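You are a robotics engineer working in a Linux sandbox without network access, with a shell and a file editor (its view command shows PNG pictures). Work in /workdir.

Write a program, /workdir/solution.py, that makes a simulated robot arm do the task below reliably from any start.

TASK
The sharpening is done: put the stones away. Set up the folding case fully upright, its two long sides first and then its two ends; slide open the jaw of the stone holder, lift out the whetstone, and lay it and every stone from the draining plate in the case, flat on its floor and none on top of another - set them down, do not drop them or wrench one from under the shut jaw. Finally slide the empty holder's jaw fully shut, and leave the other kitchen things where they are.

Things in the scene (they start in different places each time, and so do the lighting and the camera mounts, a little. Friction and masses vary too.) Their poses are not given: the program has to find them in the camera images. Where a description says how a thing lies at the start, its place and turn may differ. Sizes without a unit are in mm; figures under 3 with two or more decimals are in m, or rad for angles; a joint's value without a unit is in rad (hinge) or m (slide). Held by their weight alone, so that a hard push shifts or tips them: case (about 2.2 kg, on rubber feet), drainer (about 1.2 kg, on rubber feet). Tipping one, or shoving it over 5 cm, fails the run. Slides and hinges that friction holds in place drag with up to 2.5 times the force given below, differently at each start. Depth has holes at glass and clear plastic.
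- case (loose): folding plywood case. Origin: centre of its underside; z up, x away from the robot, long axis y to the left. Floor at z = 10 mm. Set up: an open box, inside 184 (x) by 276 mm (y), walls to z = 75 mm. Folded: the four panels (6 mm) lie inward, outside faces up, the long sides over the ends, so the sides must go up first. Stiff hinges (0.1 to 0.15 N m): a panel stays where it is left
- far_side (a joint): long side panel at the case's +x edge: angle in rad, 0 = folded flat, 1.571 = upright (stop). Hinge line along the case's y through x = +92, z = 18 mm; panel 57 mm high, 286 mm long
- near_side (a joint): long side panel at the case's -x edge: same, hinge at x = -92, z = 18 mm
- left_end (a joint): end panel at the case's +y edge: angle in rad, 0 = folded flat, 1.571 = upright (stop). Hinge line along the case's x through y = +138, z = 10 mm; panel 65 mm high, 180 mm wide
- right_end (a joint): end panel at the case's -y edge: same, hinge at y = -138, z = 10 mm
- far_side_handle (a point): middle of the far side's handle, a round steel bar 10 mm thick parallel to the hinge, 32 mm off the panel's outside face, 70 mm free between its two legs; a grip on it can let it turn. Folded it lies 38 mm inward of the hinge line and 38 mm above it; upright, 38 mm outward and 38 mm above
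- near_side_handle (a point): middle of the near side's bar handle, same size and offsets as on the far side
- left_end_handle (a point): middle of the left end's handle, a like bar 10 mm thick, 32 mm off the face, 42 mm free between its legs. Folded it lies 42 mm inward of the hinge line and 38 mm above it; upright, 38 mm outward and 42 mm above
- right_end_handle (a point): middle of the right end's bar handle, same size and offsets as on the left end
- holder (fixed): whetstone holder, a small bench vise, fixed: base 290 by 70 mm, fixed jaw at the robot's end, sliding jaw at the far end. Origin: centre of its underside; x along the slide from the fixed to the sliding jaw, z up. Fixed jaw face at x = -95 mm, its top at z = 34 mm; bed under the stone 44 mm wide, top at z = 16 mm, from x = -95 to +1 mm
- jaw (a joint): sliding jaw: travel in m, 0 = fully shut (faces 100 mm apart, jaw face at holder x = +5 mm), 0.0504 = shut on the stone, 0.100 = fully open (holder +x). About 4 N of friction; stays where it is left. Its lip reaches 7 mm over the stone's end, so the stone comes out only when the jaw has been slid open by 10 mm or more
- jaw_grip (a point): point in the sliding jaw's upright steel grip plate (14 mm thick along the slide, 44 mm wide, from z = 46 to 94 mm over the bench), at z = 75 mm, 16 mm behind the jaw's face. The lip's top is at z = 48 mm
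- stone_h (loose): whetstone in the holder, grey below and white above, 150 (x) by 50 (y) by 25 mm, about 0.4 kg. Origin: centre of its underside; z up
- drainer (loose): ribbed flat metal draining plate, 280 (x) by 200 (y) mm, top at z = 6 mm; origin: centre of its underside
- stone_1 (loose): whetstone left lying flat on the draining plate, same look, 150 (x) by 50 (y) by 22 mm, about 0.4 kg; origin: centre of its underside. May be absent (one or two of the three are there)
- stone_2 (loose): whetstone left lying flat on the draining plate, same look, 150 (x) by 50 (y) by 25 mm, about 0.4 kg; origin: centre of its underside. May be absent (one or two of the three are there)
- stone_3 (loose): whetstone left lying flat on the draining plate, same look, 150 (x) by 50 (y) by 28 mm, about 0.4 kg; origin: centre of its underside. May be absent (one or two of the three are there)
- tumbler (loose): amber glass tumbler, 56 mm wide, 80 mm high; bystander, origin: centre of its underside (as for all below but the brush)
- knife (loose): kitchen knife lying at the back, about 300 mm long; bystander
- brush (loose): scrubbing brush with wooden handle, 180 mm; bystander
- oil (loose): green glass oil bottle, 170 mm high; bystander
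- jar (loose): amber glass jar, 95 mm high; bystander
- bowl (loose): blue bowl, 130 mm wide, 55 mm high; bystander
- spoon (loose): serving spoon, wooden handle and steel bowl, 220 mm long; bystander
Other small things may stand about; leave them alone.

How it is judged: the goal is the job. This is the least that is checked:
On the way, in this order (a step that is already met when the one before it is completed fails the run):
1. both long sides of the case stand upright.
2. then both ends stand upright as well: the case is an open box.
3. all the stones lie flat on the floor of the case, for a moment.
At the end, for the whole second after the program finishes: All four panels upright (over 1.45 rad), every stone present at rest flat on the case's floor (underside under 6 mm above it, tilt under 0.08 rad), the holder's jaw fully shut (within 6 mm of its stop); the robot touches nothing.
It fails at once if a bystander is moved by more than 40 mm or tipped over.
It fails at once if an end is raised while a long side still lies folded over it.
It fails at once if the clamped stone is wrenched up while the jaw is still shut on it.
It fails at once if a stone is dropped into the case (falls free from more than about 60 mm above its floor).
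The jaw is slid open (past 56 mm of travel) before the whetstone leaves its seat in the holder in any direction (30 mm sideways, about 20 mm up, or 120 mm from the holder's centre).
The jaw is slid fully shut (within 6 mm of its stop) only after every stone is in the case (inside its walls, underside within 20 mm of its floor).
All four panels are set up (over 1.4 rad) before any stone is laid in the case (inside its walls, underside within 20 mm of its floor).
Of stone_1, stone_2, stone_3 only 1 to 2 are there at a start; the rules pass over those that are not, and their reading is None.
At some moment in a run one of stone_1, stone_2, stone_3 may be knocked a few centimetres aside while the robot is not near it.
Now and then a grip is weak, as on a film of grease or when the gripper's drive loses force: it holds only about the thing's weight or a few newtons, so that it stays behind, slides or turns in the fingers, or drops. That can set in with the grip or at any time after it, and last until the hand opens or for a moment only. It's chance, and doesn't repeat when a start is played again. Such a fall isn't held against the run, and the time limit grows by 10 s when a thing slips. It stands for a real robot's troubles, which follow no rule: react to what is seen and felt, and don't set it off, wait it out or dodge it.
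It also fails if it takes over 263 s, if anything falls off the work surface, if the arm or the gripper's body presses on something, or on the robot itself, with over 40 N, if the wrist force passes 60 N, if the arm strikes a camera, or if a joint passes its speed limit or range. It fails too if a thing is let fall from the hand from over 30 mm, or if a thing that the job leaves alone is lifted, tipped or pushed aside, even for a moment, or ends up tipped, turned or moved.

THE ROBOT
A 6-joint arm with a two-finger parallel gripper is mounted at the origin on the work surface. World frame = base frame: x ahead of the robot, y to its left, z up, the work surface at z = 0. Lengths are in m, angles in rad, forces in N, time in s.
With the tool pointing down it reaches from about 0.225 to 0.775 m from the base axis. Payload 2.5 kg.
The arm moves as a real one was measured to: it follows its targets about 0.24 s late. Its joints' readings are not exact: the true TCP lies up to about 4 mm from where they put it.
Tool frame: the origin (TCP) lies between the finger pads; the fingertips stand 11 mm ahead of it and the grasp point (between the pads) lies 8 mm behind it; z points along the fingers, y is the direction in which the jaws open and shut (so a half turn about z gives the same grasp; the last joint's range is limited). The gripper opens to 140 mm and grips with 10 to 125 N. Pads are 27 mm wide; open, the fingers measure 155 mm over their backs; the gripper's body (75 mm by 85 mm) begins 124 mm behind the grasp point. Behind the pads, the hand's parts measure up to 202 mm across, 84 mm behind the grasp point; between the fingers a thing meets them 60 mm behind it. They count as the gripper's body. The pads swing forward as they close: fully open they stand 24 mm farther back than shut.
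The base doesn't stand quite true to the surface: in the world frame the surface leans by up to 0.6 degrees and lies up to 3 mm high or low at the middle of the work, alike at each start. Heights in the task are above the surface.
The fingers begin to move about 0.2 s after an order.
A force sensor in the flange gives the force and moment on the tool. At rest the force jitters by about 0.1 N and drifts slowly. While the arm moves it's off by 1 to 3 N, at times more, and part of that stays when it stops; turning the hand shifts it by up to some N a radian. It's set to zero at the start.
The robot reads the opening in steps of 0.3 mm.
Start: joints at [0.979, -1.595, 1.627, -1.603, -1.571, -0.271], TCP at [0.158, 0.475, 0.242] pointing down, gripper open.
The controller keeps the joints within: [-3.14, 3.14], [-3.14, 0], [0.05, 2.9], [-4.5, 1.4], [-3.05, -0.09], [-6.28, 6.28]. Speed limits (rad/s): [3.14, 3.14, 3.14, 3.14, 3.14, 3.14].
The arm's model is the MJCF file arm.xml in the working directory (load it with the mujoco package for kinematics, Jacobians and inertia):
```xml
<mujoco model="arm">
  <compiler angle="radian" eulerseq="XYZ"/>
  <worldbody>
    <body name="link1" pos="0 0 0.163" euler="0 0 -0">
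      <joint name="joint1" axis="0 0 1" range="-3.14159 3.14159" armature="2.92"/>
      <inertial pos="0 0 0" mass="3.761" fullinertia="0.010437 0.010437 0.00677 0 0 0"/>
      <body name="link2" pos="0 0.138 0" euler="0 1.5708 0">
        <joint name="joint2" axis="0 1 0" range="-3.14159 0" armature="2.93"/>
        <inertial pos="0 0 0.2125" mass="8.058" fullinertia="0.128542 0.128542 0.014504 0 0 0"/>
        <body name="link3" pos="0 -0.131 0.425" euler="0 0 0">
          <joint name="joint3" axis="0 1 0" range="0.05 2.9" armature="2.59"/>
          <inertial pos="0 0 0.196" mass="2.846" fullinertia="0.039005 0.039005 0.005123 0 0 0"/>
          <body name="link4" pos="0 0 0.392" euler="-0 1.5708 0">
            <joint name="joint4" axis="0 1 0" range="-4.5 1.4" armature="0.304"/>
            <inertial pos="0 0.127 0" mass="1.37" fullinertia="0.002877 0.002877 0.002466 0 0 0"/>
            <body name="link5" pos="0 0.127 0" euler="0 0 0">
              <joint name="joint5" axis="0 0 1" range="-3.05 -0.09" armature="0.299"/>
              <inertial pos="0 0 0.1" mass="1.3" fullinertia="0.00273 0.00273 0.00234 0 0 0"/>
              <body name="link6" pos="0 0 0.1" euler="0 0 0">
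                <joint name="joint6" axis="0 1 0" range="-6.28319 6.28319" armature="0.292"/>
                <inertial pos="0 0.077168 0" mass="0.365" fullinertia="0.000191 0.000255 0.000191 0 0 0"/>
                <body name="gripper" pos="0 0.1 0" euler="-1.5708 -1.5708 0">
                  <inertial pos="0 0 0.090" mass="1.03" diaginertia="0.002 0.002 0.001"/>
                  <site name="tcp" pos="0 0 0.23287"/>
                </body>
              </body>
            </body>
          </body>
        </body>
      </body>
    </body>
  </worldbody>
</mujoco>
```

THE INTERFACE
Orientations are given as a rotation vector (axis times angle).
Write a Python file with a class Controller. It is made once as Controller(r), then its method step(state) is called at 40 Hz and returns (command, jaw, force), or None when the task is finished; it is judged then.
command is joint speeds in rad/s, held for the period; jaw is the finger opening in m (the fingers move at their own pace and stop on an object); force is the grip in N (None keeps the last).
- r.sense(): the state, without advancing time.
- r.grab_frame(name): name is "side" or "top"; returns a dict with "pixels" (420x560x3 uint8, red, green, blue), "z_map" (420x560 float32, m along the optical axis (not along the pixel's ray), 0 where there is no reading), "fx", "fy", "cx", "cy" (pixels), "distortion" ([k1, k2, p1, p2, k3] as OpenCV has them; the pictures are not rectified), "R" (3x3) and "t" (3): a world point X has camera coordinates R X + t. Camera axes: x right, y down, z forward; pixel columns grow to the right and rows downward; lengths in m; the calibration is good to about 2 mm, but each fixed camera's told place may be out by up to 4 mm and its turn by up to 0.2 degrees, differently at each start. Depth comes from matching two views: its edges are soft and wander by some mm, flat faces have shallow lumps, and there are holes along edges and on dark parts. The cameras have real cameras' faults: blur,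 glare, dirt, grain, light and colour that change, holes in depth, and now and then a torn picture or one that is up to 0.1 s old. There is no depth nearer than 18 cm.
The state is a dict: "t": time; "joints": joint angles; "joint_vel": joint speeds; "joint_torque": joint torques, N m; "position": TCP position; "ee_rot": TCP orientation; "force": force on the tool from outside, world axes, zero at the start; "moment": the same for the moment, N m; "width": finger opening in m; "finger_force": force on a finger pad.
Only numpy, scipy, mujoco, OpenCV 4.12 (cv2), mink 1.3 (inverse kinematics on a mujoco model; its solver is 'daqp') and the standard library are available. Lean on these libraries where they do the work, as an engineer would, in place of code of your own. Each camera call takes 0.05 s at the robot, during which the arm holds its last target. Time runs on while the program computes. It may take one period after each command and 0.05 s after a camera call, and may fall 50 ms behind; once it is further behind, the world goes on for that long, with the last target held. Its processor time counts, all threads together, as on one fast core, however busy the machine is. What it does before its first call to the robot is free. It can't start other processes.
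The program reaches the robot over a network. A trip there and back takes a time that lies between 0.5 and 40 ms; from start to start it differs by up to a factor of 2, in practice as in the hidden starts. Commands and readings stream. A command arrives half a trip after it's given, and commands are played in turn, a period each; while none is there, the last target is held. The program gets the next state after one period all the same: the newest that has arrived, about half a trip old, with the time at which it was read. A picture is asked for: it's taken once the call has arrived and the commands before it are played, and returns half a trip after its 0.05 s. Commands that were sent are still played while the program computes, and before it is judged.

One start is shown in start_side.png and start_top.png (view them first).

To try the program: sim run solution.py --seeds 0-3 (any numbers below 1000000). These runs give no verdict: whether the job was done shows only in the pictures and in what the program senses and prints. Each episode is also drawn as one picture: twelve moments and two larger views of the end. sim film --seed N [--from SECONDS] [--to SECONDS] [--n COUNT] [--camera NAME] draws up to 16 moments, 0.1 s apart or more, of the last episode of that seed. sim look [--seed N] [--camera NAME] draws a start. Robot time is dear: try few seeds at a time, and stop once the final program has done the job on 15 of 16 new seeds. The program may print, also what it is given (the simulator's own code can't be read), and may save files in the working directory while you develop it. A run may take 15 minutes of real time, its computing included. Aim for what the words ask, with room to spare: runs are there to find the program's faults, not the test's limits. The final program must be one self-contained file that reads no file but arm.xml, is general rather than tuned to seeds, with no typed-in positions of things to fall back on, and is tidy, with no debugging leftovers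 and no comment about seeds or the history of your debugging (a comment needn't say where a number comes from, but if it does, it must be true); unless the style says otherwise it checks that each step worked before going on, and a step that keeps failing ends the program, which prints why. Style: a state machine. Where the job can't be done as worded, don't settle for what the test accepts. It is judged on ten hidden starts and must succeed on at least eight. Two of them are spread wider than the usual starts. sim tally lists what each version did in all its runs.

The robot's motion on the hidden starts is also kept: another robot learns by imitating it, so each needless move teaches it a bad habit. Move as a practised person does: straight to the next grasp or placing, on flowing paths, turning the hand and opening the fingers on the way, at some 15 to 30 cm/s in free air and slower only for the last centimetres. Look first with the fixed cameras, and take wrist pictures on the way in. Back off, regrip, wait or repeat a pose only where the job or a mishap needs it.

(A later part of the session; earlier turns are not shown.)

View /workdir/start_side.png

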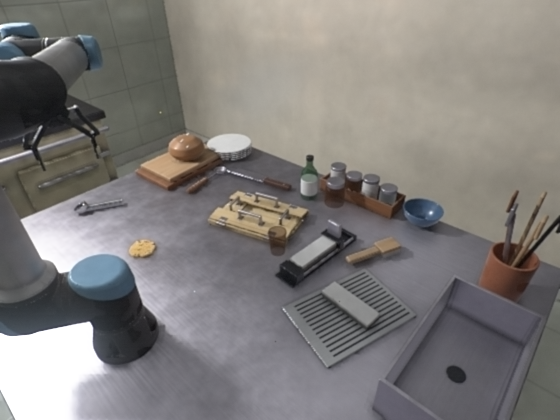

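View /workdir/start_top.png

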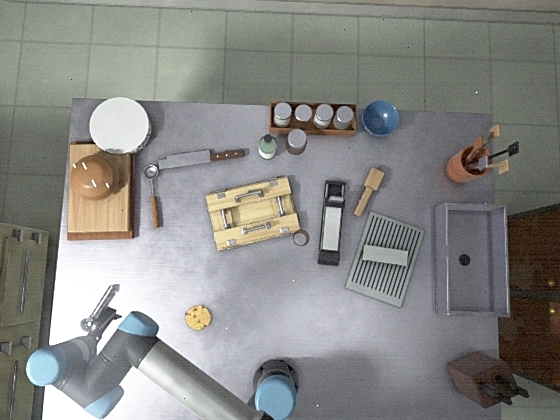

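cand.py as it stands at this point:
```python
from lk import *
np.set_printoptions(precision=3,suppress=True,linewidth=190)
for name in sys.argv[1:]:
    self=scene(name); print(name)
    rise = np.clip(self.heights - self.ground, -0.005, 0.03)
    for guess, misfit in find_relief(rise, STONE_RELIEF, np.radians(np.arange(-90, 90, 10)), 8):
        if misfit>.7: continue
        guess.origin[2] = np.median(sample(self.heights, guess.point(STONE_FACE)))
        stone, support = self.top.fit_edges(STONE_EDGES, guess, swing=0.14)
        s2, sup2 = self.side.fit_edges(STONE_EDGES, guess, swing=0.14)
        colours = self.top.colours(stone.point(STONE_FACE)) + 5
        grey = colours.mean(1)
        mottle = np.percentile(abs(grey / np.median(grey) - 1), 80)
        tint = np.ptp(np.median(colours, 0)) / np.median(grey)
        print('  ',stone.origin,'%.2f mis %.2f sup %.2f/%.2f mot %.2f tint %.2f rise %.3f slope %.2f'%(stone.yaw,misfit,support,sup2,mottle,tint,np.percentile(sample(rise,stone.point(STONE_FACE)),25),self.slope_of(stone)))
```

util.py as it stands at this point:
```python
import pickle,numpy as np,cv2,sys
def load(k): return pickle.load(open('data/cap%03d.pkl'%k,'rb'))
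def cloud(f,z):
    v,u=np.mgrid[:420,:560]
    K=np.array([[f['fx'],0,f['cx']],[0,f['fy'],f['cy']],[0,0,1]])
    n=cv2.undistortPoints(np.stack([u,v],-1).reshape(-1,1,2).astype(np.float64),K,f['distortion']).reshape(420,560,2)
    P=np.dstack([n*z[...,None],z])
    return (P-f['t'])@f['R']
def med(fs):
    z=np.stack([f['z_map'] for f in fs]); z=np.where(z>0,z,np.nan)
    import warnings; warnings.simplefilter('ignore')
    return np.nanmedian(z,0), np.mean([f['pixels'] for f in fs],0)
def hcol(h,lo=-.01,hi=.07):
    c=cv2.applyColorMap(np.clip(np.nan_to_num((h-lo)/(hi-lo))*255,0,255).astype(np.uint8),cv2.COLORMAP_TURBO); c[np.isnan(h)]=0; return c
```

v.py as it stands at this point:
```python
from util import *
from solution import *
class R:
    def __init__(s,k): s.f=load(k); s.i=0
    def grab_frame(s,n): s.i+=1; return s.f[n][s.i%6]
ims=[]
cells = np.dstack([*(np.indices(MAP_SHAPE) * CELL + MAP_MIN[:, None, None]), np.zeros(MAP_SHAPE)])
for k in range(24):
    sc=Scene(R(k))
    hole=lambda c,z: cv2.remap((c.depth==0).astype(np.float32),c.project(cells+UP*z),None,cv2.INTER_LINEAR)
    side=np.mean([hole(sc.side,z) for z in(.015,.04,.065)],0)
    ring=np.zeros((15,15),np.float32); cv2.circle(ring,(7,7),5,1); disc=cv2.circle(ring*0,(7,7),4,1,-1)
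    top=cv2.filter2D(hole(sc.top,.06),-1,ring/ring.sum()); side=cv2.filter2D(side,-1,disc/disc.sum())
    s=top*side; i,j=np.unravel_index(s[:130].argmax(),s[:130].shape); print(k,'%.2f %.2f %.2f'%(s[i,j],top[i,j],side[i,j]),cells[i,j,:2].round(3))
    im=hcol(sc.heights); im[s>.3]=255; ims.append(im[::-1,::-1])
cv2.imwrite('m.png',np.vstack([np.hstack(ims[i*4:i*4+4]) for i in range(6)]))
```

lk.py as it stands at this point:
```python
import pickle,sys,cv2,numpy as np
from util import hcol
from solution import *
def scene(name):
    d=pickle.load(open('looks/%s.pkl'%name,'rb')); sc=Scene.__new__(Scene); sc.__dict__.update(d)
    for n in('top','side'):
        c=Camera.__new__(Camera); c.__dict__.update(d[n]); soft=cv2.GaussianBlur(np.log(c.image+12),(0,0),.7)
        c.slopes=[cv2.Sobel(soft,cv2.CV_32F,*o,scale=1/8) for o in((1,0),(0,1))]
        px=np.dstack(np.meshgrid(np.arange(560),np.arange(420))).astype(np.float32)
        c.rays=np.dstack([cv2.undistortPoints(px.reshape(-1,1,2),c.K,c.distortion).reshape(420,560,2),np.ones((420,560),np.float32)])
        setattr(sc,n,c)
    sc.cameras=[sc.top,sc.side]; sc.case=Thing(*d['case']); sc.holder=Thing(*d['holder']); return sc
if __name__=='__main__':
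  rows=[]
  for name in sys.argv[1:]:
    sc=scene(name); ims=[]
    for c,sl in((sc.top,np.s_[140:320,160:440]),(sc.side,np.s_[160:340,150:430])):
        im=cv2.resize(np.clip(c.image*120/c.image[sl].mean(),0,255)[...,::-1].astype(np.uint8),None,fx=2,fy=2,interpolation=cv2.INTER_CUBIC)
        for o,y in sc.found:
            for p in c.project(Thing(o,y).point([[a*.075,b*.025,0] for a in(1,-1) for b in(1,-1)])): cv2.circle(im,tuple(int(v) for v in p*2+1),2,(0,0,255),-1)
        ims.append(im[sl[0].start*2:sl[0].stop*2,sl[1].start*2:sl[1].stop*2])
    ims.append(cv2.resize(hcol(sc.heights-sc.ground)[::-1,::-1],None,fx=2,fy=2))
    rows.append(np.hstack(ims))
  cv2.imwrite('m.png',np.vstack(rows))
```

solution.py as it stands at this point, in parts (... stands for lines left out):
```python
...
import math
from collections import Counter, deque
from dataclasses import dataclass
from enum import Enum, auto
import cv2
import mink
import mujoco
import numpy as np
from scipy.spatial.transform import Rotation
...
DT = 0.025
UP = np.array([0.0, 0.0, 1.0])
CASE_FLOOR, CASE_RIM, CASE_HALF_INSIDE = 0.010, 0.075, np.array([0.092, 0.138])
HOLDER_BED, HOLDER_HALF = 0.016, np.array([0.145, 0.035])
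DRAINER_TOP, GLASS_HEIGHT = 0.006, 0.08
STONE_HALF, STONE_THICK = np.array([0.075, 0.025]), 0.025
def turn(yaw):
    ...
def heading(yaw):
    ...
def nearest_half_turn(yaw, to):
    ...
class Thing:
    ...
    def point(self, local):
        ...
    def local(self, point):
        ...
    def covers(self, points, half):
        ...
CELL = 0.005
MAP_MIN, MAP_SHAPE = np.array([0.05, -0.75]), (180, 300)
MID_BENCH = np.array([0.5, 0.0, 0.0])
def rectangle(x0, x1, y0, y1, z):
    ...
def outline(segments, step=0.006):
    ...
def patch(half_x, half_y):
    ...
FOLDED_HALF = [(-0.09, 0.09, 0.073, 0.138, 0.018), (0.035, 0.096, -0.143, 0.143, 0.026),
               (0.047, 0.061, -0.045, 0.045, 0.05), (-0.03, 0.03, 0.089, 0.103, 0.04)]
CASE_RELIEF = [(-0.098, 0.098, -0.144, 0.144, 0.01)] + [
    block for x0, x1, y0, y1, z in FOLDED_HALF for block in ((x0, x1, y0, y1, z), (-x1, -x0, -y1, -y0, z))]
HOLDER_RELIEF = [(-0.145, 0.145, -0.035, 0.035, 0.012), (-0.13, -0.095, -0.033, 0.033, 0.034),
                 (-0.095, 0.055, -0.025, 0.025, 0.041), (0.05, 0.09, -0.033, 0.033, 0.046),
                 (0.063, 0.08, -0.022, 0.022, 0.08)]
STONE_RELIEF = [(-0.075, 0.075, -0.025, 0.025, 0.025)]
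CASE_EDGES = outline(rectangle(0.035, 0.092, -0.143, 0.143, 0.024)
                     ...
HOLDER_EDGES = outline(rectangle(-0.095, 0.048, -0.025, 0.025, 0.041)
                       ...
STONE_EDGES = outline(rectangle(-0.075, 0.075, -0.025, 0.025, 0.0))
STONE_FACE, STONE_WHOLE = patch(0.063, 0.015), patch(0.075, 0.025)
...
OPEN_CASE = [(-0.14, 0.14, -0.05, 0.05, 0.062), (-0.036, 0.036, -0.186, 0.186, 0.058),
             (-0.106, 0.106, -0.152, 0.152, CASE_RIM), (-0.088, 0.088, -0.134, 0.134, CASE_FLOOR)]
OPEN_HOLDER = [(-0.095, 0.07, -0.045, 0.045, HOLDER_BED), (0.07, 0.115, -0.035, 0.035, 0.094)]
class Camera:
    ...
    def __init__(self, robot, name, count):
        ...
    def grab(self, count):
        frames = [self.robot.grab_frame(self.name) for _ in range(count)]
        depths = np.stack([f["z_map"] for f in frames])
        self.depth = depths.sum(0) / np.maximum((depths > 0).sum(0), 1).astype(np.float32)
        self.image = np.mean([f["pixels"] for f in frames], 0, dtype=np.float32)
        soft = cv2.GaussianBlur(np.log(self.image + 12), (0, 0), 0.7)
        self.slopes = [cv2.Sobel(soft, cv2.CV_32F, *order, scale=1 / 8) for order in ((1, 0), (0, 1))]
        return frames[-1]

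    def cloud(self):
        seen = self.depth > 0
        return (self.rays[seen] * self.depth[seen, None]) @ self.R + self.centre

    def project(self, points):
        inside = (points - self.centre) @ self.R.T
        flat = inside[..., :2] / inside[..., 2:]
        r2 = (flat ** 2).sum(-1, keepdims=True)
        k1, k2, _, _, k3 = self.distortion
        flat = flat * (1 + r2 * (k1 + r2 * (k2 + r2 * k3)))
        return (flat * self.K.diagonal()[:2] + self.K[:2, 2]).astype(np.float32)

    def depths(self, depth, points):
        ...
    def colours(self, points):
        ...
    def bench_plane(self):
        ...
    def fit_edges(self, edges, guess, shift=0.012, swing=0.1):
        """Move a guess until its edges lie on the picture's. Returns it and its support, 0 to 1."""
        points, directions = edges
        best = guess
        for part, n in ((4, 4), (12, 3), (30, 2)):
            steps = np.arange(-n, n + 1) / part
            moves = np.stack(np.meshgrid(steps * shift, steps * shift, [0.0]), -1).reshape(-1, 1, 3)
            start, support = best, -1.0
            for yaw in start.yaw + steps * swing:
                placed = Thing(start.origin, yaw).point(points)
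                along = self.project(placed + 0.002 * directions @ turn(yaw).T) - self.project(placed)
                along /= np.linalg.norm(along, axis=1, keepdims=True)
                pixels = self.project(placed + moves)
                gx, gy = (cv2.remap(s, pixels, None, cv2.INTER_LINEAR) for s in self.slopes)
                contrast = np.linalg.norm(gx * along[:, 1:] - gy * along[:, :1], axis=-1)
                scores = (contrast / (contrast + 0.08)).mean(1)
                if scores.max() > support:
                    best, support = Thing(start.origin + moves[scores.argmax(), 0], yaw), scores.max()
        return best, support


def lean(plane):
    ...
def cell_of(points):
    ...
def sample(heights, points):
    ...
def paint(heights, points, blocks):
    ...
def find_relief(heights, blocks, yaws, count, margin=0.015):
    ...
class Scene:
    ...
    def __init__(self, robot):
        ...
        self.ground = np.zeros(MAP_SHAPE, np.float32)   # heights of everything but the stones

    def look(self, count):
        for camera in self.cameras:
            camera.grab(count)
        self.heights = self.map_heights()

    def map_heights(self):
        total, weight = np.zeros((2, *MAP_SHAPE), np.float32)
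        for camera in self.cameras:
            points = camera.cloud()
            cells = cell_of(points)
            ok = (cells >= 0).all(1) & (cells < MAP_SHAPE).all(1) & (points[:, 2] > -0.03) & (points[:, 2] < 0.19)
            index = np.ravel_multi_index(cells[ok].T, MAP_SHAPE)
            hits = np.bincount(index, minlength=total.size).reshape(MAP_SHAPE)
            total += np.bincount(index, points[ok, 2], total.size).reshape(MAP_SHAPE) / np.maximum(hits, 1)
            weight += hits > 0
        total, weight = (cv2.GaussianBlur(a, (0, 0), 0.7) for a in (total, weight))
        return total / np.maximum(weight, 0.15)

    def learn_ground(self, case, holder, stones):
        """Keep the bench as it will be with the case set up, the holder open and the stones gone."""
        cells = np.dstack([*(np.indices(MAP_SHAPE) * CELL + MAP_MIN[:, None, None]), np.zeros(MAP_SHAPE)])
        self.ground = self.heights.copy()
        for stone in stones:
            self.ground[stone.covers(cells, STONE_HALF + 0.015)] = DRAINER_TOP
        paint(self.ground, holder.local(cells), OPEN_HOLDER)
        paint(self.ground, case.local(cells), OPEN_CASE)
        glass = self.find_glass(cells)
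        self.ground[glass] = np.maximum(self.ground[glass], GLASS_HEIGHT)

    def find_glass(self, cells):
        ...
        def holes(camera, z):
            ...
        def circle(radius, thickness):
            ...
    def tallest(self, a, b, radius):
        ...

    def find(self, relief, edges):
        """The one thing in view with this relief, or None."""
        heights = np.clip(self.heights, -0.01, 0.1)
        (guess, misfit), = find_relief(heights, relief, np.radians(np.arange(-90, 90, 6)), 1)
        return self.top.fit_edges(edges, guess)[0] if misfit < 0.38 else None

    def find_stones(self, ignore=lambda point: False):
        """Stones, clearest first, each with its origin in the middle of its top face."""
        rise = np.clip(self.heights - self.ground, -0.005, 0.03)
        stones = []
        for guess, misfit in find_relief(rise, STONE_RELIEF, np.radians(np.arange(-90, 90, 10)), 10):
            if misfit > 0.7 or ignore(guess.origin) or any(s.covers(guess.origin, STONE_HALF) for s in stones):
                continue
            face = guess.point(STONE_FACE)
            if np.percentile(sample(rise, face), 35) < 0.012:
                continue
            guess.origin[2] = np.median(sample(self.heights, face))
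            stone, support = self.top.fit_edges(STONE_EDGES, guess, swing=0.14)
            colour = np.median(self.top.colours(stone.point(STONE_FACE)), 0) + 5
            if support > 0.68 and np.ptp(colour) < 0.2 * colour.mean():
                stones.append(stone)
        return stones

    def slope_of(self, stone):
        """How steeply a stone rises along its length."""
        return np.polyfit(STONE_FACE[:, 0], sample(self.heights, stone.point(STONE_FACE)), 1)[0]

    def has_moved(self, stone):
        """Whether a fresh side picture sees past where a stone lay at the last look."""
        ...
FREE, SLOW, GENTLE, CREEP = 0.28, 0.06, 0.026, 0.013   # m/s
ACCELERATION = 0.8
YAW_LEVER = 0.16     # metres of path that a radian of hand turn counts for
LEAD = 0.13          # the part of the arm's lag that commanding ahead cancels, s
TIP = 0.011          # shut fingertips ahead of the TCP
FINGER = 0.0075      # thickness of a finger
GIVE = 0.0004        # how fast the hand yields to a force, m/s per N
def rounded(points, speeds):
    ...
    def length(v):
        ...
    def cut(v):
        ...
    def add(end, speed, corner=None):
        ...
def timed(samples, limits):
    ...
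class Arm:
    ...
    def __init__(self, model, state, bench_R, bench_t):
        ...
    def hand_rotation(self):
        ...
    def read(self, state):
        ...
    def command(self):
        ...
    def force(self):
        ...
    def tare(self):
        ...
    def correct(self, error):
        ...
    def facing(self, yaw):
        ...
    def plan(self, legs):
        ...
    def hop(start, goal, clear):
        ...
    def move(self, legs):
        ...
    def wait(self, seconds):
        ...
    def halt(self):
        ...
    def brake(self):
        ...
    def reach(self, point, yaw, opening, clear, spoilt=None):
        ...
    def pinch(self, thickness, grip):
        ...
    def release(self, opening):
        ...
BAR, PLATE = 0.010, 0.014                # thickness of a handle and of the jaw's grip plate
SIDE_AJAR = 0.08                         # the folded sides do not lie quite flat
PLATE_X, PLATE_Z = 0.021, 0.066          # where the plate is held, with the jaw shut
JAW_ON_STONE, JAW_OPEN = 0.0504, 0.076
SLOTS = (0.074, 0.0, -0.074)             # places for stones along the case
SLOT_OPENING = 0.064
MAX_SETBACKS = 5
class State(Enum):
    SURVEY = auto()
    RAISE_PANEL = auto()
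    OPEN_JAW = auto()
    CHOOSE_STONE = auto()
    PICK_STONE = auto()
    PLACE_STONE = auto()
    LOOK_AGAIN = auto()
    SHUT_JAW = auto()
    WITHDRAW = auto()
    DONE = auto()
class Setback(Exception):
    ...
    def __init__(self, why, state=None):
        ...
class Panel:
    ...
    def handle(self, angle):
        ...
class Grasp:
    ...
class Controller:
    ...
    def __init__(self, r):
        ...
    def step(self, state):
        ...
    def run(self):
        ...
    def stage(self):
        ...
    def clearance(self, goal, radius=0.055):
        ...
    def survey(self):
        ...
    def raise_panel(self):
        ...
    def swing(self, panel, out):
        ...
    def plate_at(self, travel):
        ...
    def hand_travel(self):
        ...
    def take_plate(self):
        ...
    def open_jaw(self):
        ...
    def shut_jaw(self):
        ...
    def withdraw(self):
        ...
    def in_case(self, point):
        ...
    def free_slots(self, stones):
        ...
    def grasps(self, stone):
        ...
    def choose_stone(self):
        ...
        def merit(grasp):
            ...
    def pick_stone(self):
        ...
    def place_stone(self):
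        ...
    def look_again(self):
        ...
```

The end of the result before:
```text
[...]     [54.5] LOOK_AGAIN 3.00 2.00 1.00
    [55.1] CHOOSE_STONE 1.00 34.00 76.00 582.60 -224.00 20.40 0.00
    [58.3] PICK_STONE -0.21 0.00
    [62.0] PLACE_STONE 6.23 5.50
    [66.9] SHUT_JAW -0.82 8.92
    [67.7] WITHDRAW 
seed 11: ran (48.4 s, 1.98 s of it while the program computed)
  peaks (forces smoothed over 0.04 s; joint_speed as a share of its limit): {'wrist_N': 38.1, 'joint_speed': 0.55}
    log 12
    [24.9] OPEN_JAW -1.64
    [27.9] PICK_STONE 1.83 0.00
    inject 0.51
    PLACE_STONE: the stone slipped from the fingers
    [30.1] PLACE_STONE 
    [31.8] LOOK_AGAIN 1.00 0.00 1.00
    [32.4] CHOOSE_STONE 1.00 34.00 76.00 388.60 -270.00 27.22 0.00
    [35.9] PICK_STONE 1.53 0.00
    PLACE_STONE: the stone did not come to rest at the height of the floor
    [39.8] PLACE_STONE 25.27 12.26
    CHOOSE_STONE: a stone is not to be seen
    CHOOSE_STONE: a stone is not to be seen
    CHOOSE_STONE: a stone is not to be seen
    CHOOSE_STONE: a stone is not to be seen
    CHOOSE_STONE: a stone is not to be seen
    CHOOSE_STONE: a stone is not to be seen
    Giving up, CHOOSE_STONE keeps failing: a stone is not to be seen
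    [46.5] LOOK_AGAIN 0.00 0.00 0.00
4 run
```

```bash
cd /workdir; python lk.py 010_2 011_3 009_2 012_2 012_3; python cand.py 010_2 011_3 012_2 012_3
```

View /workdir/m.png

```text
010_2
   [ 0.494 -0.369  0.03 ] 1.19 mis 0.08 sup 0.83/0.78 mot 0.01 tint 0.01 rise 0.024 slope -0.03
   [0.04  0.6   0.008] -0.04 mis 0.58 sup 0.16/0.27 mot 0.09 tint 0.05 rise 0.000 slope -0.00
   [ 0.504 -0.345  0.029] 1.18 mis 0.70 sup 0.66/0.62 mot 0.02 tint 0.01 rise 0.023 slope -0.15
011_3
   [0.47  0.309 0.033] 0.38 mis 0.41 sup 0.73/0.71 mot 0.00 tint 0.00 rise 0.021 slope -0.02
   [0.595 0.552 0.058] 1.32 mis 0.68 sup 0.38/0.49 mot 0.15 tint 0.32 rise 0.005 slope 0.88
012_2
   [ 0.389 -0.27   0.027] 1.41 mis 0.14 sup 0.70/0.76 mot 0.00 tint 0.00 rise 0.020 slope 0.01
   [0.54  0.219 0.033] 0.08 mis 0.43 sup 0.62/0.65 mot 0.00 tint 0.00 rise 0.022 slope -0.00
   [0.587 0.598 0.089] 1.33 mis 0.59 sup 0.13/0.49 mot 0.03 tint 0.01 rise 0.004 slope 0.54
   [ 0.393 -0.246  0.027] 1.42 mis 0.64 sup 0.50/0.53 mot 0.01 tint 0.00 rise 0.019 slope -0.06
012_3
   [0.581 0.587 0.087] 1.56 mis 0.55 sup 0.10/0.45 mot 0.03 tint 0.00 rise 0.005 slope 0.38
   [0.543 0.234 0.054] 0.12 mis 0.56 sup 0.60/0.81 mot 0.00 tint 0.00 rise 0.030 slope -0.01
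```

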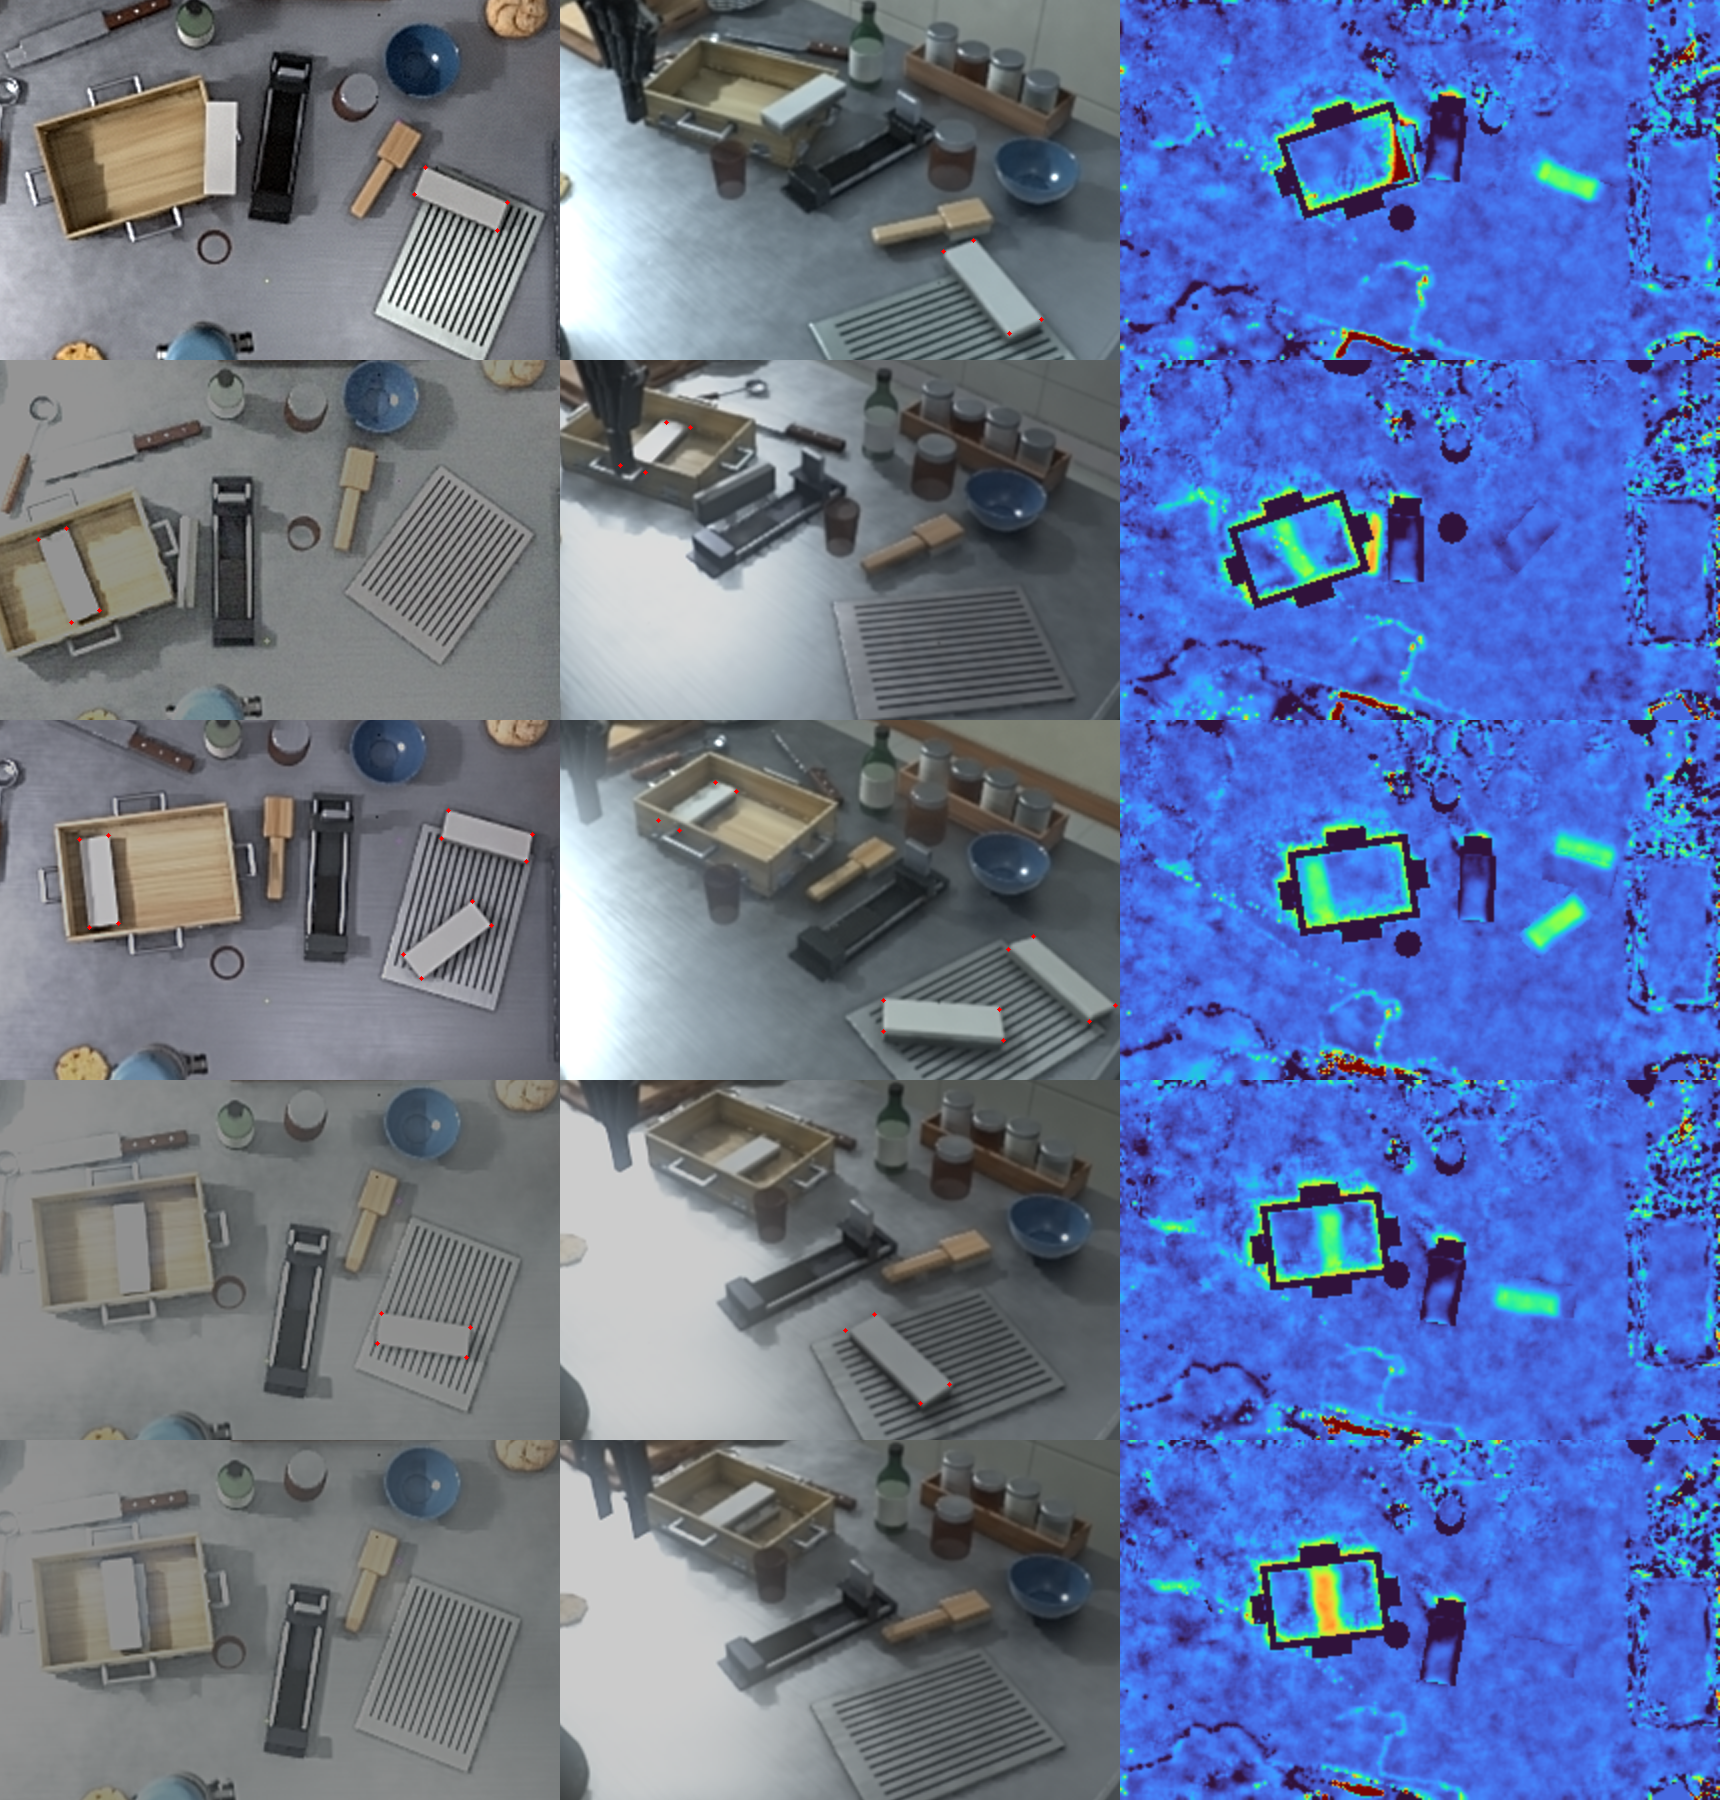

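```bash
cd /workdir; python - <<'E'
s=open('solution.py').read()
s=s.replace('''        self.slopes = [cv2.Sobel(soft, cv2.CV_32F, *order, scale=1 / 8) for order in ((1, 0), (0, 1))]
''','''        self.slopes = [cv2.Sobel(soft, cv2.CV_32F, *order, scale=1 / 8) for order in ((1, 0), (0, 1))]
        # Haze and glare flatten every edge, so an edge counts against the picture's own strong ones.
        self.fair_edge = 0.5 * np.percentile(np.linalg.norm(np.hypot(*self.slopes)[::3, ::3], axis=-1), 93)
''').replace("(contrast + 0.08)","(contrast + self.fair_edge)")
a=s.index("    def map_heights"); b=s.index("    def learn_ground")
s=s[:a]+'''    def map_heights(self):
        """Both cameras' heights merged; where they disagree, the side one is seeing a wall or under something."""
        (top, top_weight), (side, side_weight) = (camera.height_map() for camera in self.cameras)
        side_weight[(abs(top - side) > 0.02) & (top_weight > 0.4)] = 0.0
        return (top * top_weight + side * side_weight) / np.maximum(top_weight + side_weight, 0.15)

'''+s[b:]
s=s.replace('''    def project(self, points):''','''    def height_map(self):
        """Heights of the bench's cells, and how well each is seen, 0 to 1."""
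        points = self.cloud()
        cells = cell_of(points)
        ok = (cells >= 0).all(1) & (cells < MAP_SHAPE).all(1) & (points[:, 2] > -0.03) & (points[:, 2] < 0.19)
        index = np.ravel_multi_index(cells[ok].T, MAP_SHAPE)
        hits, total = (np.bincount(index, z, math.prod(MAP_SHAPE)).reshape(MAP_SHAPE) for z in (None, points[ok, 2]))
        total, weight = (cv2.GaussianBlur(a.astype(np.float32), (0, 0), 0.7)
                         for a in (total / np.maximum(hits, 1), hits > 0))
        return total / np.maximum(weight, 1e-3), weight

    def project(self, points):''')
open('solution.py','w').write(s)
s=open('lk.py').read()
s=s.replace("        setattr(sc,n,c)","        c.fair_edge=0.5*np.percentile(np.linalg.norm(np.hypot(*c.slopes)[::3, ::3], axis=-1), 93)\n        setattr(sc,n,c)").replace("sc.case=Thing","sc.heights=sc.map_heights(); sc.case=Thing")
open('lk.py','w').write(s)
E
cat > off.py <<'E'
from lk import *
from util import load
import glob,os
np.set_printoptions(precision=3,suppress=True,linewidth=190)
class R:
    def __init__(s,k): s.f=load(k); s.i=0
    def grab_frame(s,n): s.i+=1; return s.f[n][s.i%6]
def cands(self,ig):
    rise = np.clip(self.heights - self.ground, -0.005, 0.03); out=[]; got=[]
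    for guess, misfit in find_relief(rise, STONE_RELIEF, np.radians(np.arange(-90, 90, 10)), 10):
        face=guess.point(STONE_FACE); r=np.percentile(sample(rise,face),35)
        if misfit>.85 or r<.010 or ig(guess.origin) or any(s.covers(guess.origin,STONE_HALF) for s in got): continue
        guess.origin[2] = np.median(sample(self.heights, face))
        stone, support = self.top.fit_edges(STONE_EDGES, guess, swing=0.14)
        c=np.median(self.top.colours(stone.point(STONE_FACE)), 0) + 5
        if support>.68: got.append(stone)
        out.append('[%s m%.2f s%.2f t%.2f r%.0f z%.0f]'%('*' if support>.68 else ' ',misfit,support,np.ptp(c)/c.mean(),r*1000,stone.origin[2]*1000))
    return ' '.join(out)
for k in range(24):
    sc=Scene(R(k)); c=sc.find(CASE_RELIEF,CASE_EDGES); h=sc.find(HOLDER_RELIEF,HOLDER_EDGES)
    print(k,'%.3f'%sc.top.fair_edge,cands(sc,lambda p:c.covers(p,CASE_HALF_INSIDE+.02) or h.covers(p,HOLDER_HALF)))
for n in '007_3 008_3 009_2 009_3 009_5 010_2 011_2 011_3 012_1 012_2 012_3'.split():
    sc=scene(n)
    s1=scene(n[:3]+'_1')
    if n[-1]!='1': s1.learn_ground(s1.case,s1.holder,[Thing(*f) for f in s1.found]); sc.ground=s1.ground
    print(n,'%.3f'%sc.top.fair_edge,cands(sc,lambda p:False))
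E
python off.py
```

```text
0 0.097 [* m0.14 s0.74 t0.02 r30 z34] [  m0.40 s0.45 t0.07 r12 z13] [  m0.41 s0.54 t0.37 r21 z23]
1 0.111 [* m0.15 s0.81 t0.05 r26 z27] [  m0.39 s0.54 t0.30 r20 z21]
2 0.099 [* m0.18 s0.79 t0.10 r25 z26] [  m0.31 s0.56 t0.23 r22 z23] [  m0.49 s0.37 t0.18 r30 z71]
3 0.128 [* m0.10 s0.76 t0.03 r30 z30] [* m0.13 s0.80 t0.03 r30 z33] [  m0.40 s0.42 t0.05 r13 z14] [  m0.41 s0.46 t0.01 r12 z13] [  m0.46 s0.53 t0.01 r12 z13]
4 0.106 [* m0.12 s0.80 t0.02 r28 z29] [* m0.13 s0.80 t0.03 r25 z26] [  m0.39 s0.54 t0.08 r30 z80] [  m0.42 s0.60 t0.37 r20 z22]
5 0.106 [* m0.12 s0.71 t0.03 r28 z30] [* m0.14 s0.79 t0.03 r30 z34] [  m0.38 s0.52 t0.43 r22 z25] [  m0.41 s0.54 t0.04 r12 z13] [  m0.44 s0.41 t0.47 r30 z70]
6 0.121 [* m0.09 s0.79 t0.04 r27 z28] [* m0.15 s0.78 t0.04 r28 z29] [  m0.38 s0.52 t0.05 r12 z13] [  m0.42 s0.39 t0.69 r30 z72] [  m0.43 s0.46 t0.47 r19 z20] [  m0.46 s0.37 t0.67 r30 z72]
7 0.118 [* m0.15 s0.78 t0.06 r26 z27] [  m0.45 s0.30 t0.37 r30 z72] [  m0.47 s0.41 t0.39 r30 z73]
8 0.099 [* m0.08 s0.75 t0.00 r30 z33] [  m0.47 s0.43 t0.04 r30 z69]
9 0.130 [* m0.07 s0.77 t0.01 r30 z30] [  m0.40 s0.53 t0.47 r20 z22] [  m0.43 s0.34 t0.45 r30 z76] [  m0.49 s0.32 t0.37 r30 z77]
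10 0.111 [* m0.15 s0.80 t0.02 r27 z27] [* m0.17 s0.78 t0.02 r30 z32] [  m0.46 s0.38 t0.42 r30 z70]
11 0.115 [* m0.14 s0.76 t0.01 r28 z29] [  m0.50 s0.36 t0.04 r30 z78]
12 0.108 [* m0.10 s0.77 t0.01 r28 z29] [  m0.42 s0.36 t0.11 r30 z74] [  m0.46 s0.47 t0.05 r17 z19] [  m0.48 s0.40 t0.27 r30 z79]
13 0.062 [* m0.12 s0.77 t0.00 r26 z27] [  m0.44 s0.55 t0.25 r19 z22] [  m0.47 s0.36 t0.08 r30 z66]
14 0.116 [* m0.09 s0.81 t0.03 r27 z28] [  m0.37 s0.57 t0.35 r21 z23] [  m0.45 s0.48 t0.05 r12 z14] [  m0.47 s0.52 t0.06 r11 z11] [  m0.50 s0.49 t0.07 r11 z12]
15 0.122 [* m0.15 s0.77 t0.03 r28 z28] [  m0.44 s0.45 t0.21 r11 z12]
16 0.109 [* m0.11 s0.81 t0.08 r29 z30] [  m0.37 s0.56 t0.06 r30 z70] [  m0.44 s0.57 t0.44 r18 z20] [  m0.47 s0.29 t0.00 r11 z12]
17 0.108 [* m0.11 s0.76 t0.02 r30 z34] [  m0.39 s0.58 t0.37 r19 z22] [  m0.46 s0.61 t0.07 r12 z12]
18 0.106 [* m0.21 s0.73 t0.00 r26 z27] [  m0.44 s0.41 t0.03 r12 z13] [  m0.48 s0.52 t0.13 r30 z65]
19 0.107 [* m0.11 s0.79 t0.03 r29 z29] [  m0.41 s0.55 t0.02 r12 z12]
20 0.120 [* m0.12 s0.77 t0.13 r26 z27] [  m0.43 s0.35 t0.21 r30 z77] [  m0.46 s0.51 t0.27 r18 z22] [  m0.47 s0.39 t0.18 r30 z75] [  m0.48 s0.37 t0.23 r30 z78]
21 0.122 [* m0.10 s0.80 t0.07 r30 z32] [  m0.43 s0.46 t0.02 r12 z13] [  m0.46 s0.49 t0.03 r18 z20]
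22 0.103 [* m0.13 s0.78 t0.03 r30 z32] [* m0.14 s0.76 t0.02 r27 z28] [  m0.40 s0.37 t0.10 r30 z75] [  m0.42 s0.57 t0.05 r11 z12] [  m0.44 s0.33 t0.11 r30 z79]
23 0.103 [* m0.13 s0.80 t0.04 r25 z26] [  m0.41 s0.56 t0.43 r21 z22] [  m0.46 s0.47 t0.34 r10 z13] [  m0.49 s0.47 t0.03 r10 z12]
007_3 0.119 [* m0.13 s0.78 t0.04 r22 z29] [* m0.28 s0.87 t0.05 r21 z32] [* m0.46 s0.74 t0.04 r19 z20]
008_3 0.120 [* m0.30 s0.83 t0.05 r19 z21] [* m0.32 s0.73 t0.04 r23 z33]
009_2 0.111 [* m0.12 s0.81 t0.02 r21 z26] [* m0.13 s0.78 t0.02 r25 z32] [* m0.25 s0.83 t0.01 r22 z33]
009_3 0.117 [* m0.14 s0.80 t0.02 r22 z26] [* m0.16 s0.80 t0.01 r29 z30] [* m0.24 s0.82 t0.01 r22 z33]
009_5 0.118 [* m0.20 s0.81 t0.02 r21 z20] [* m0.22 s0.76 t0.01 r27 z38] [* m0.24 s0.81 t0.01 r22 z33]
010_2 0.127 [* m0.08 s0.76 t0.01 r24 z30]
011_2 0.097 [* m0.07 s0.74 t0.00 r26 z33] [* m0.27 s0.70 t0.00 r21 z32]
011_3 0.100 [* m0.36 s0.70 t0.00 r22 z33]
012_1 0.063 [* m0.12 s0.80 t0.01 r26 z26] [  m0.36 s0.59 t0.00 r30 z40] [  m0.37 s0.48 t0.12 r28 z29] [  m0.46 s0.55 t0.15 r24 z25] [  m0.46 s0.39 t0.05 r25 z30] [  m0.48 s0.54 t0.22 r19 z21] [  m0.48 s0.43 t0.13 r26 z27] [  m0.49 s0.64 t0.01 r30 z41]
012_2 0.059 [* m0.14 s0.76 t0.00 r21 z27] [* m0.28 s0.68 t0.00 r22 z33]
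012_3 0.061 [  m0.43 s0.65 t0.00 r30 z54]
```

```bash
cd /workdir; cat > v.py <<'E'
from lk import *
sc=scene('010_2'); s1=scene('010_1'); s1.learn_ground(s1.case,s1.holder,[Thing(*f) for f in s1.found]); sc.ground=s1.ground
sl=np.s_[60:130,130:230]
cv2.imwrite('m.png',cv2.resize(np.hstack([hcol(a[sl],-.01,.12)[::-1,::-1] for a in(sc.heights,sc.top.height_map()[0],sc.ground,sc.heights-sc.ground)]),None,fx=4,fy=4,interpolation=0))
rise = np.clip(sc.heights - sc.ground, -0.005, 0.03)
print(*find_relief(rise, STONE_RELIEF, np.radians(np.arange(-90, 90, 10)), 10),sep='\n')
E
python v.py
```

View /workdir/m.png

```text
(Thing(origin=array([ 0.495, -0.37 ,  0.   ]), yaw=np.float64(1.2217304763960306)), np.float32(0.084836066))
(Thing(origin=array([0.055, 0.58 , 0.   ]), yaw=np.float64(0.0)), np.float32(0.6451781))
(Thing(origin=array([0.09 , 0.605, 0.   ]), yaw=np.float64(1.3962634015954636)), np.float32(0.6997582))
(Thing(origin=array([0.46 , 0.485, 0.   ]), yaw=np.float64(1.3962634015954636)), np.float32(0.70658135))
(Thing(origin=array([0.12, 0.45, 0.  ]), yaw=np.float64(-1.2217304763960306)), np.float32(0.73248994))
(Thing(origin=array([ 0.51, -0.33,  0.  ]), yaw=np.float64(1.2217304763960306)), np.float32(0.7403574))
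(Thing(origin=array([0.71, 0.34, 0.  ]), yaw=np.float64(-0.8726646259971648)), np.float32(0.7521922))
(Thing(origin=array([0.155, 0.51 , 0.   ]), yaw=np.float64(0.6981317007977318)), np.float32(0.76103413))
(Thing(origin=array([0.47 , 0.525, 0.   ]), yaw=np.float64(1.3962634015954636)), np.float32(0.76198685))
(Thing(origin=array([0.195, 0.65 , 0.   ]), yaw=np.float64(-0.8726646259971648)), np.float32(0.7624589))
```

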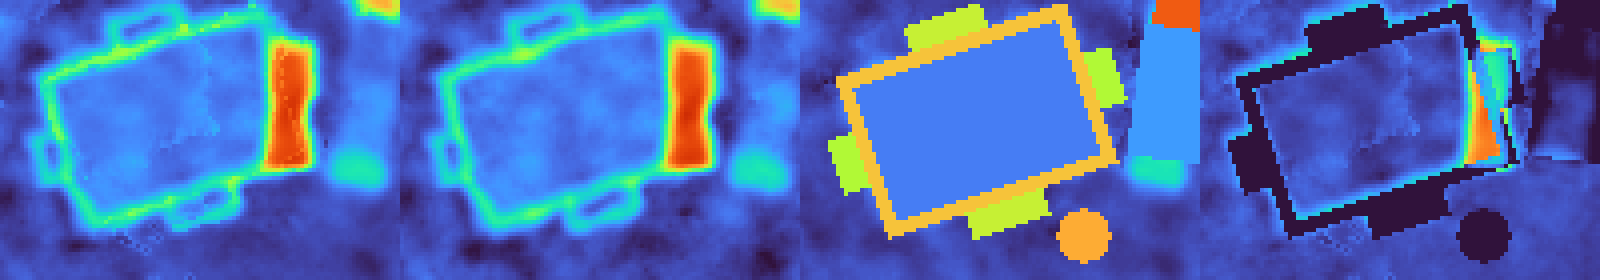

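```bash
cd /workdir; python - <<'E'
s=open('solution.py').read()
a=s.index("    def find_stones"); b=s.index("    def slope_of")
s=s[:a]+'''    def find_stones(self, least, ignore=lambda point: False):
        """Stones that score at least this, each with its origin in the middle of its top face."""
        # Whatever rises from the known ground is scaled to a stone's thickness, however high it lies.
        rise = self.heights - self.ground
        risen = self.heights * np.clip(rise / 0.012, 0.0, 1.0)
        risen *= STONE_THICK / np.maximum(cv2.dilate(risen, np.ones((7, 7), np.uint8)), STONE_THICK)
        stones = []
        for guess, misfit in find_relief(risen, STONE_RELIEF, np.radians(np.arange(-90, 90, 10)), 12):
            face = guess.point(STONE_FACE)
            if (misfit > 0.75 or np.median(sample(rise, face)) < 0.014 or ignore(guess.origin)
                    or any(stone.covers(guess.origin, STONE_HALF) for stone in stones)):
                continue
            guess.origin[2] = np.median(sample(self.heights, face))
            stone, support = self.top.fit_edges(STONE_EDGES, guess, swing=0.14)
            colour = np.median(self.top.colours(stone.point(STONE_FACE)), 0) + 5
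            tint = max(np.ptp(colour) / colour.mean() - 0.1, 0.0)
            if support - 0.5 * misfit - tint > least:
                stones.append(stone)
        return stones

'''+s[b:]
open('solution.py','w').write(s)
s=open('off.py').read()
a=s.index("def cands"); b=s.index("for k in range(24)")
s=s[:a]+'''def cands(self,ig):
    rise = self.heights - self.ground; out=[]; got=[]
    risen = self.heights * np.clip(rise / 0.012, 0.0, 1.0)
    risen *= STONE_THICK / np.maximum(cv2.dilate(risen, np.ones((7, 7), np.uint8)), STONE_THICK)
    for guess, misfit in find_relief(risen, STONE_RELIEF, np.radians(np.arange(-90, 90, 10)), 12):
        face=guess.point(STONE_FACE); r=np.median(sample(rise,face))
        if misfit>.75 or r<.014 or ig(guess.origin) or any(s.covers(guess.origin,STONE_HALF) for s in got): continue
        guess.origin[2] = np.median(sample(self.heights, face))
        stone, support = self.top.fit_edges(STONE_EDGES, guess, swing=0.14)
        c=np.median(self.top.colours(stone.point(STONE_FACE)), 0) + 5
        sc=support-.5*misfit-max(np.ptp(c)/c.mean()-.1,0)
        if sc>.45: got.append(stone)
        if sc>.25: out.append('[%.2f m%.2f s%.2f t%.2f z%.0f]'%(sc,misfit,support,np.ptp(c)/c.mean(),stone.origin[2]*1000))
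    return ' '.join(out)
'''+s[b:]
s=s.replace("cands(sc,lambda p:False))","cands(sc,lambda p:n[-1]=='1' and (sc.case.covers(p,CASE_HALF_INSIDE+.02) or sc.holder.covers(p,HOLDER_HALF))))").replace("'007_3","'002_2 002_3 004_2 004_3 007_2 007_3")
open('off.py','w').write(s)
E
python off.py
```

```text
0 0.097 [0.65 m0.18 s0.74 t0.02 z34]
1 0.111 [0.71 m0.21 s0.81 t0.05 z27] [0.25 m0.47 s0.48 t0.05 z70]
2 0.099 [0.69 m0.20 s0.79 t0.10 z26] [0.27 m0.33 s0.56 t0.22 z23]
3 0.128 [0.68 m0.15 s0.76 t0.03 z30] [0.70 m0.19 s0.80 t0.03 z33]
4 0.106 [0.73 m0.14 s0.80 t0.03 z26] [0.72 m0.17 s0.80 t0.02 z29] [0.38 m0.45 s0.60 t0.08 z78] [0.29 m0.50 s0.54 t0.08 z80]
5 0.106 [0.64 m0.15 s0.71 t0.03 z30] [0.68 m0.21 s0.79 t0.03 z34]
6 0.121 [0.72 m0.14 s0.79 t0.04 z28] [0.67 m0.22 s0.78 t0.04 z29] [0.28 m0.35 s0.49 t0.13 z66]
7 0.118 [0.69 m0.17 s0.78 t0.06 z27] [0.27 m0.54 s0.54 t0.04 z60]
8 0.099 [0.69 m0.13 s0.75 t0.00 z33]
9 0.130 [0.71 m0.13 s0.77 t0.01 z30]
10 0.111 [0.71 m0.18 s0.80 t0.02 z27] [0.64 m0.27 s0.78 t0.02 z32]
11 0.115 [0.67 m0.19 s0.76 t0.01 z29]
12 0.108 [0.70 m0.15 s0.77 t0.01 z29]
13 0.062 [0.69 m0.16 s0.77 t0.00 z26]
14 0.116 [0.75 m0.13 s0.81 t0.03 z28]
15 0.122 [0.67 m0.19 s0.77 t0.03 z28]
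16 0.109 [0.72 m0.19 s0.81 t0.08 z30] [0.33 m0.46 s0.56 t0.06 z70] [0.36 m0.50 s0.61 t0.06 z66]
17 0.108 [0.68 m0.17 s0.76 t0.02 z34] [0.27 m0.53 s0.53 t0.04 z83]
18 0.106 [0.61 m0.24 s0.73 t0.00 z27] [0.28 m0.38 s0.50 t0.13 z66] [0.25 m0.52 s0.55 t0.13 z62]
19 0.107 [0.71 m0.17 s0.79 t0.03 z29]
20 0.120 [0.65 m0.17 s0.77 t0.13 z27]
21 0.122 [0.71 m0.17 s0.80 t0.07 z32]
22 0.103 [0.67 m0.19 s0.76 t0.02 z28] [0.67 m0.21 s0.78 t0.03 z31] [0.25 m0.47 s0.49 t0.04 z48]
23 0.103 [0.71 m0.17 s0.80 t0.04 z26]
002_2 0.104 [0.77 m0.07 s0.81 t0.03 z25] [0.70 m0.19 s0.79 t0.03 z28]
002_3 0.107 [0.74 m0.12 s0.80 t0.03 z25]
004_2 0.133 [0.68 m0.08 s0.72 t0.03 z30] [0.72 m0.14 s0.79 t0.03 z33]
004_3 0.138 [0.71 m0.16 s0.79 t0.03 z35]
007_2 0.125 [0.72 m0.11 s0.78 t0.04 z29] [0.72 m0.12 s0.78 t0.05 z26]
007_3 0.119 [0.72 m0.12 s0.78 t0.04 z29] [0.73 m0.28 s0.87 t0.05 z32] [0.57 m0.34 s0.74 t0.04 z21]
008_3 0.120 [0.71 m0.24 s0.83 t0.05 z21] [0.59 m0.28 s0.73 t0.04 z33]
009_2 0.111 [0.75 m0.11 s0.81 t0.02 z26] [0.69 m0.17 s0.78 t0.02 z32] [0.67 m0.32 s0.83 t0.01 z33]
009_3 0.117 [0.74 m0.12 s0.80 t0.02 z26] [0.71 m0.17 s0.80 t0.01 z30] [0.66 m0.31 s0.82 t0.01 z33]
009_5 0.118 [0.72 m0.17 s0.81 t0.02 z20] [0.68 m0.27 s0.81 t0.01 z33] [0.62 m0.29 s0.76 t0.01 z38]
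010_2 0.127 [0.72 m0.07 s0.76 t0.01 z30] [0.63 m0.25 s0.76 t0.02 z96]
011_2 0.097 [0.72 m0.04 s0.74 t0.00 z33] [0.59 m0.24 s0.70 t0.00 z32]
011_3 0.100 [0.54 m0.31 s0.70 t0.00 z33] [0.35 m0.55 s0.62 t0.05 z39]
012_1 0.063 [0.73 m0.14 s0.80 t0.01 z26]
012_2 0.059 [0.71 m0.10 s0.76 t0.00 z27] [0.53 m0.30 s0.68 t0.00 z33]
012_3 0.061 [0.50 m0.30 s0.65 t0.00 z54]
```

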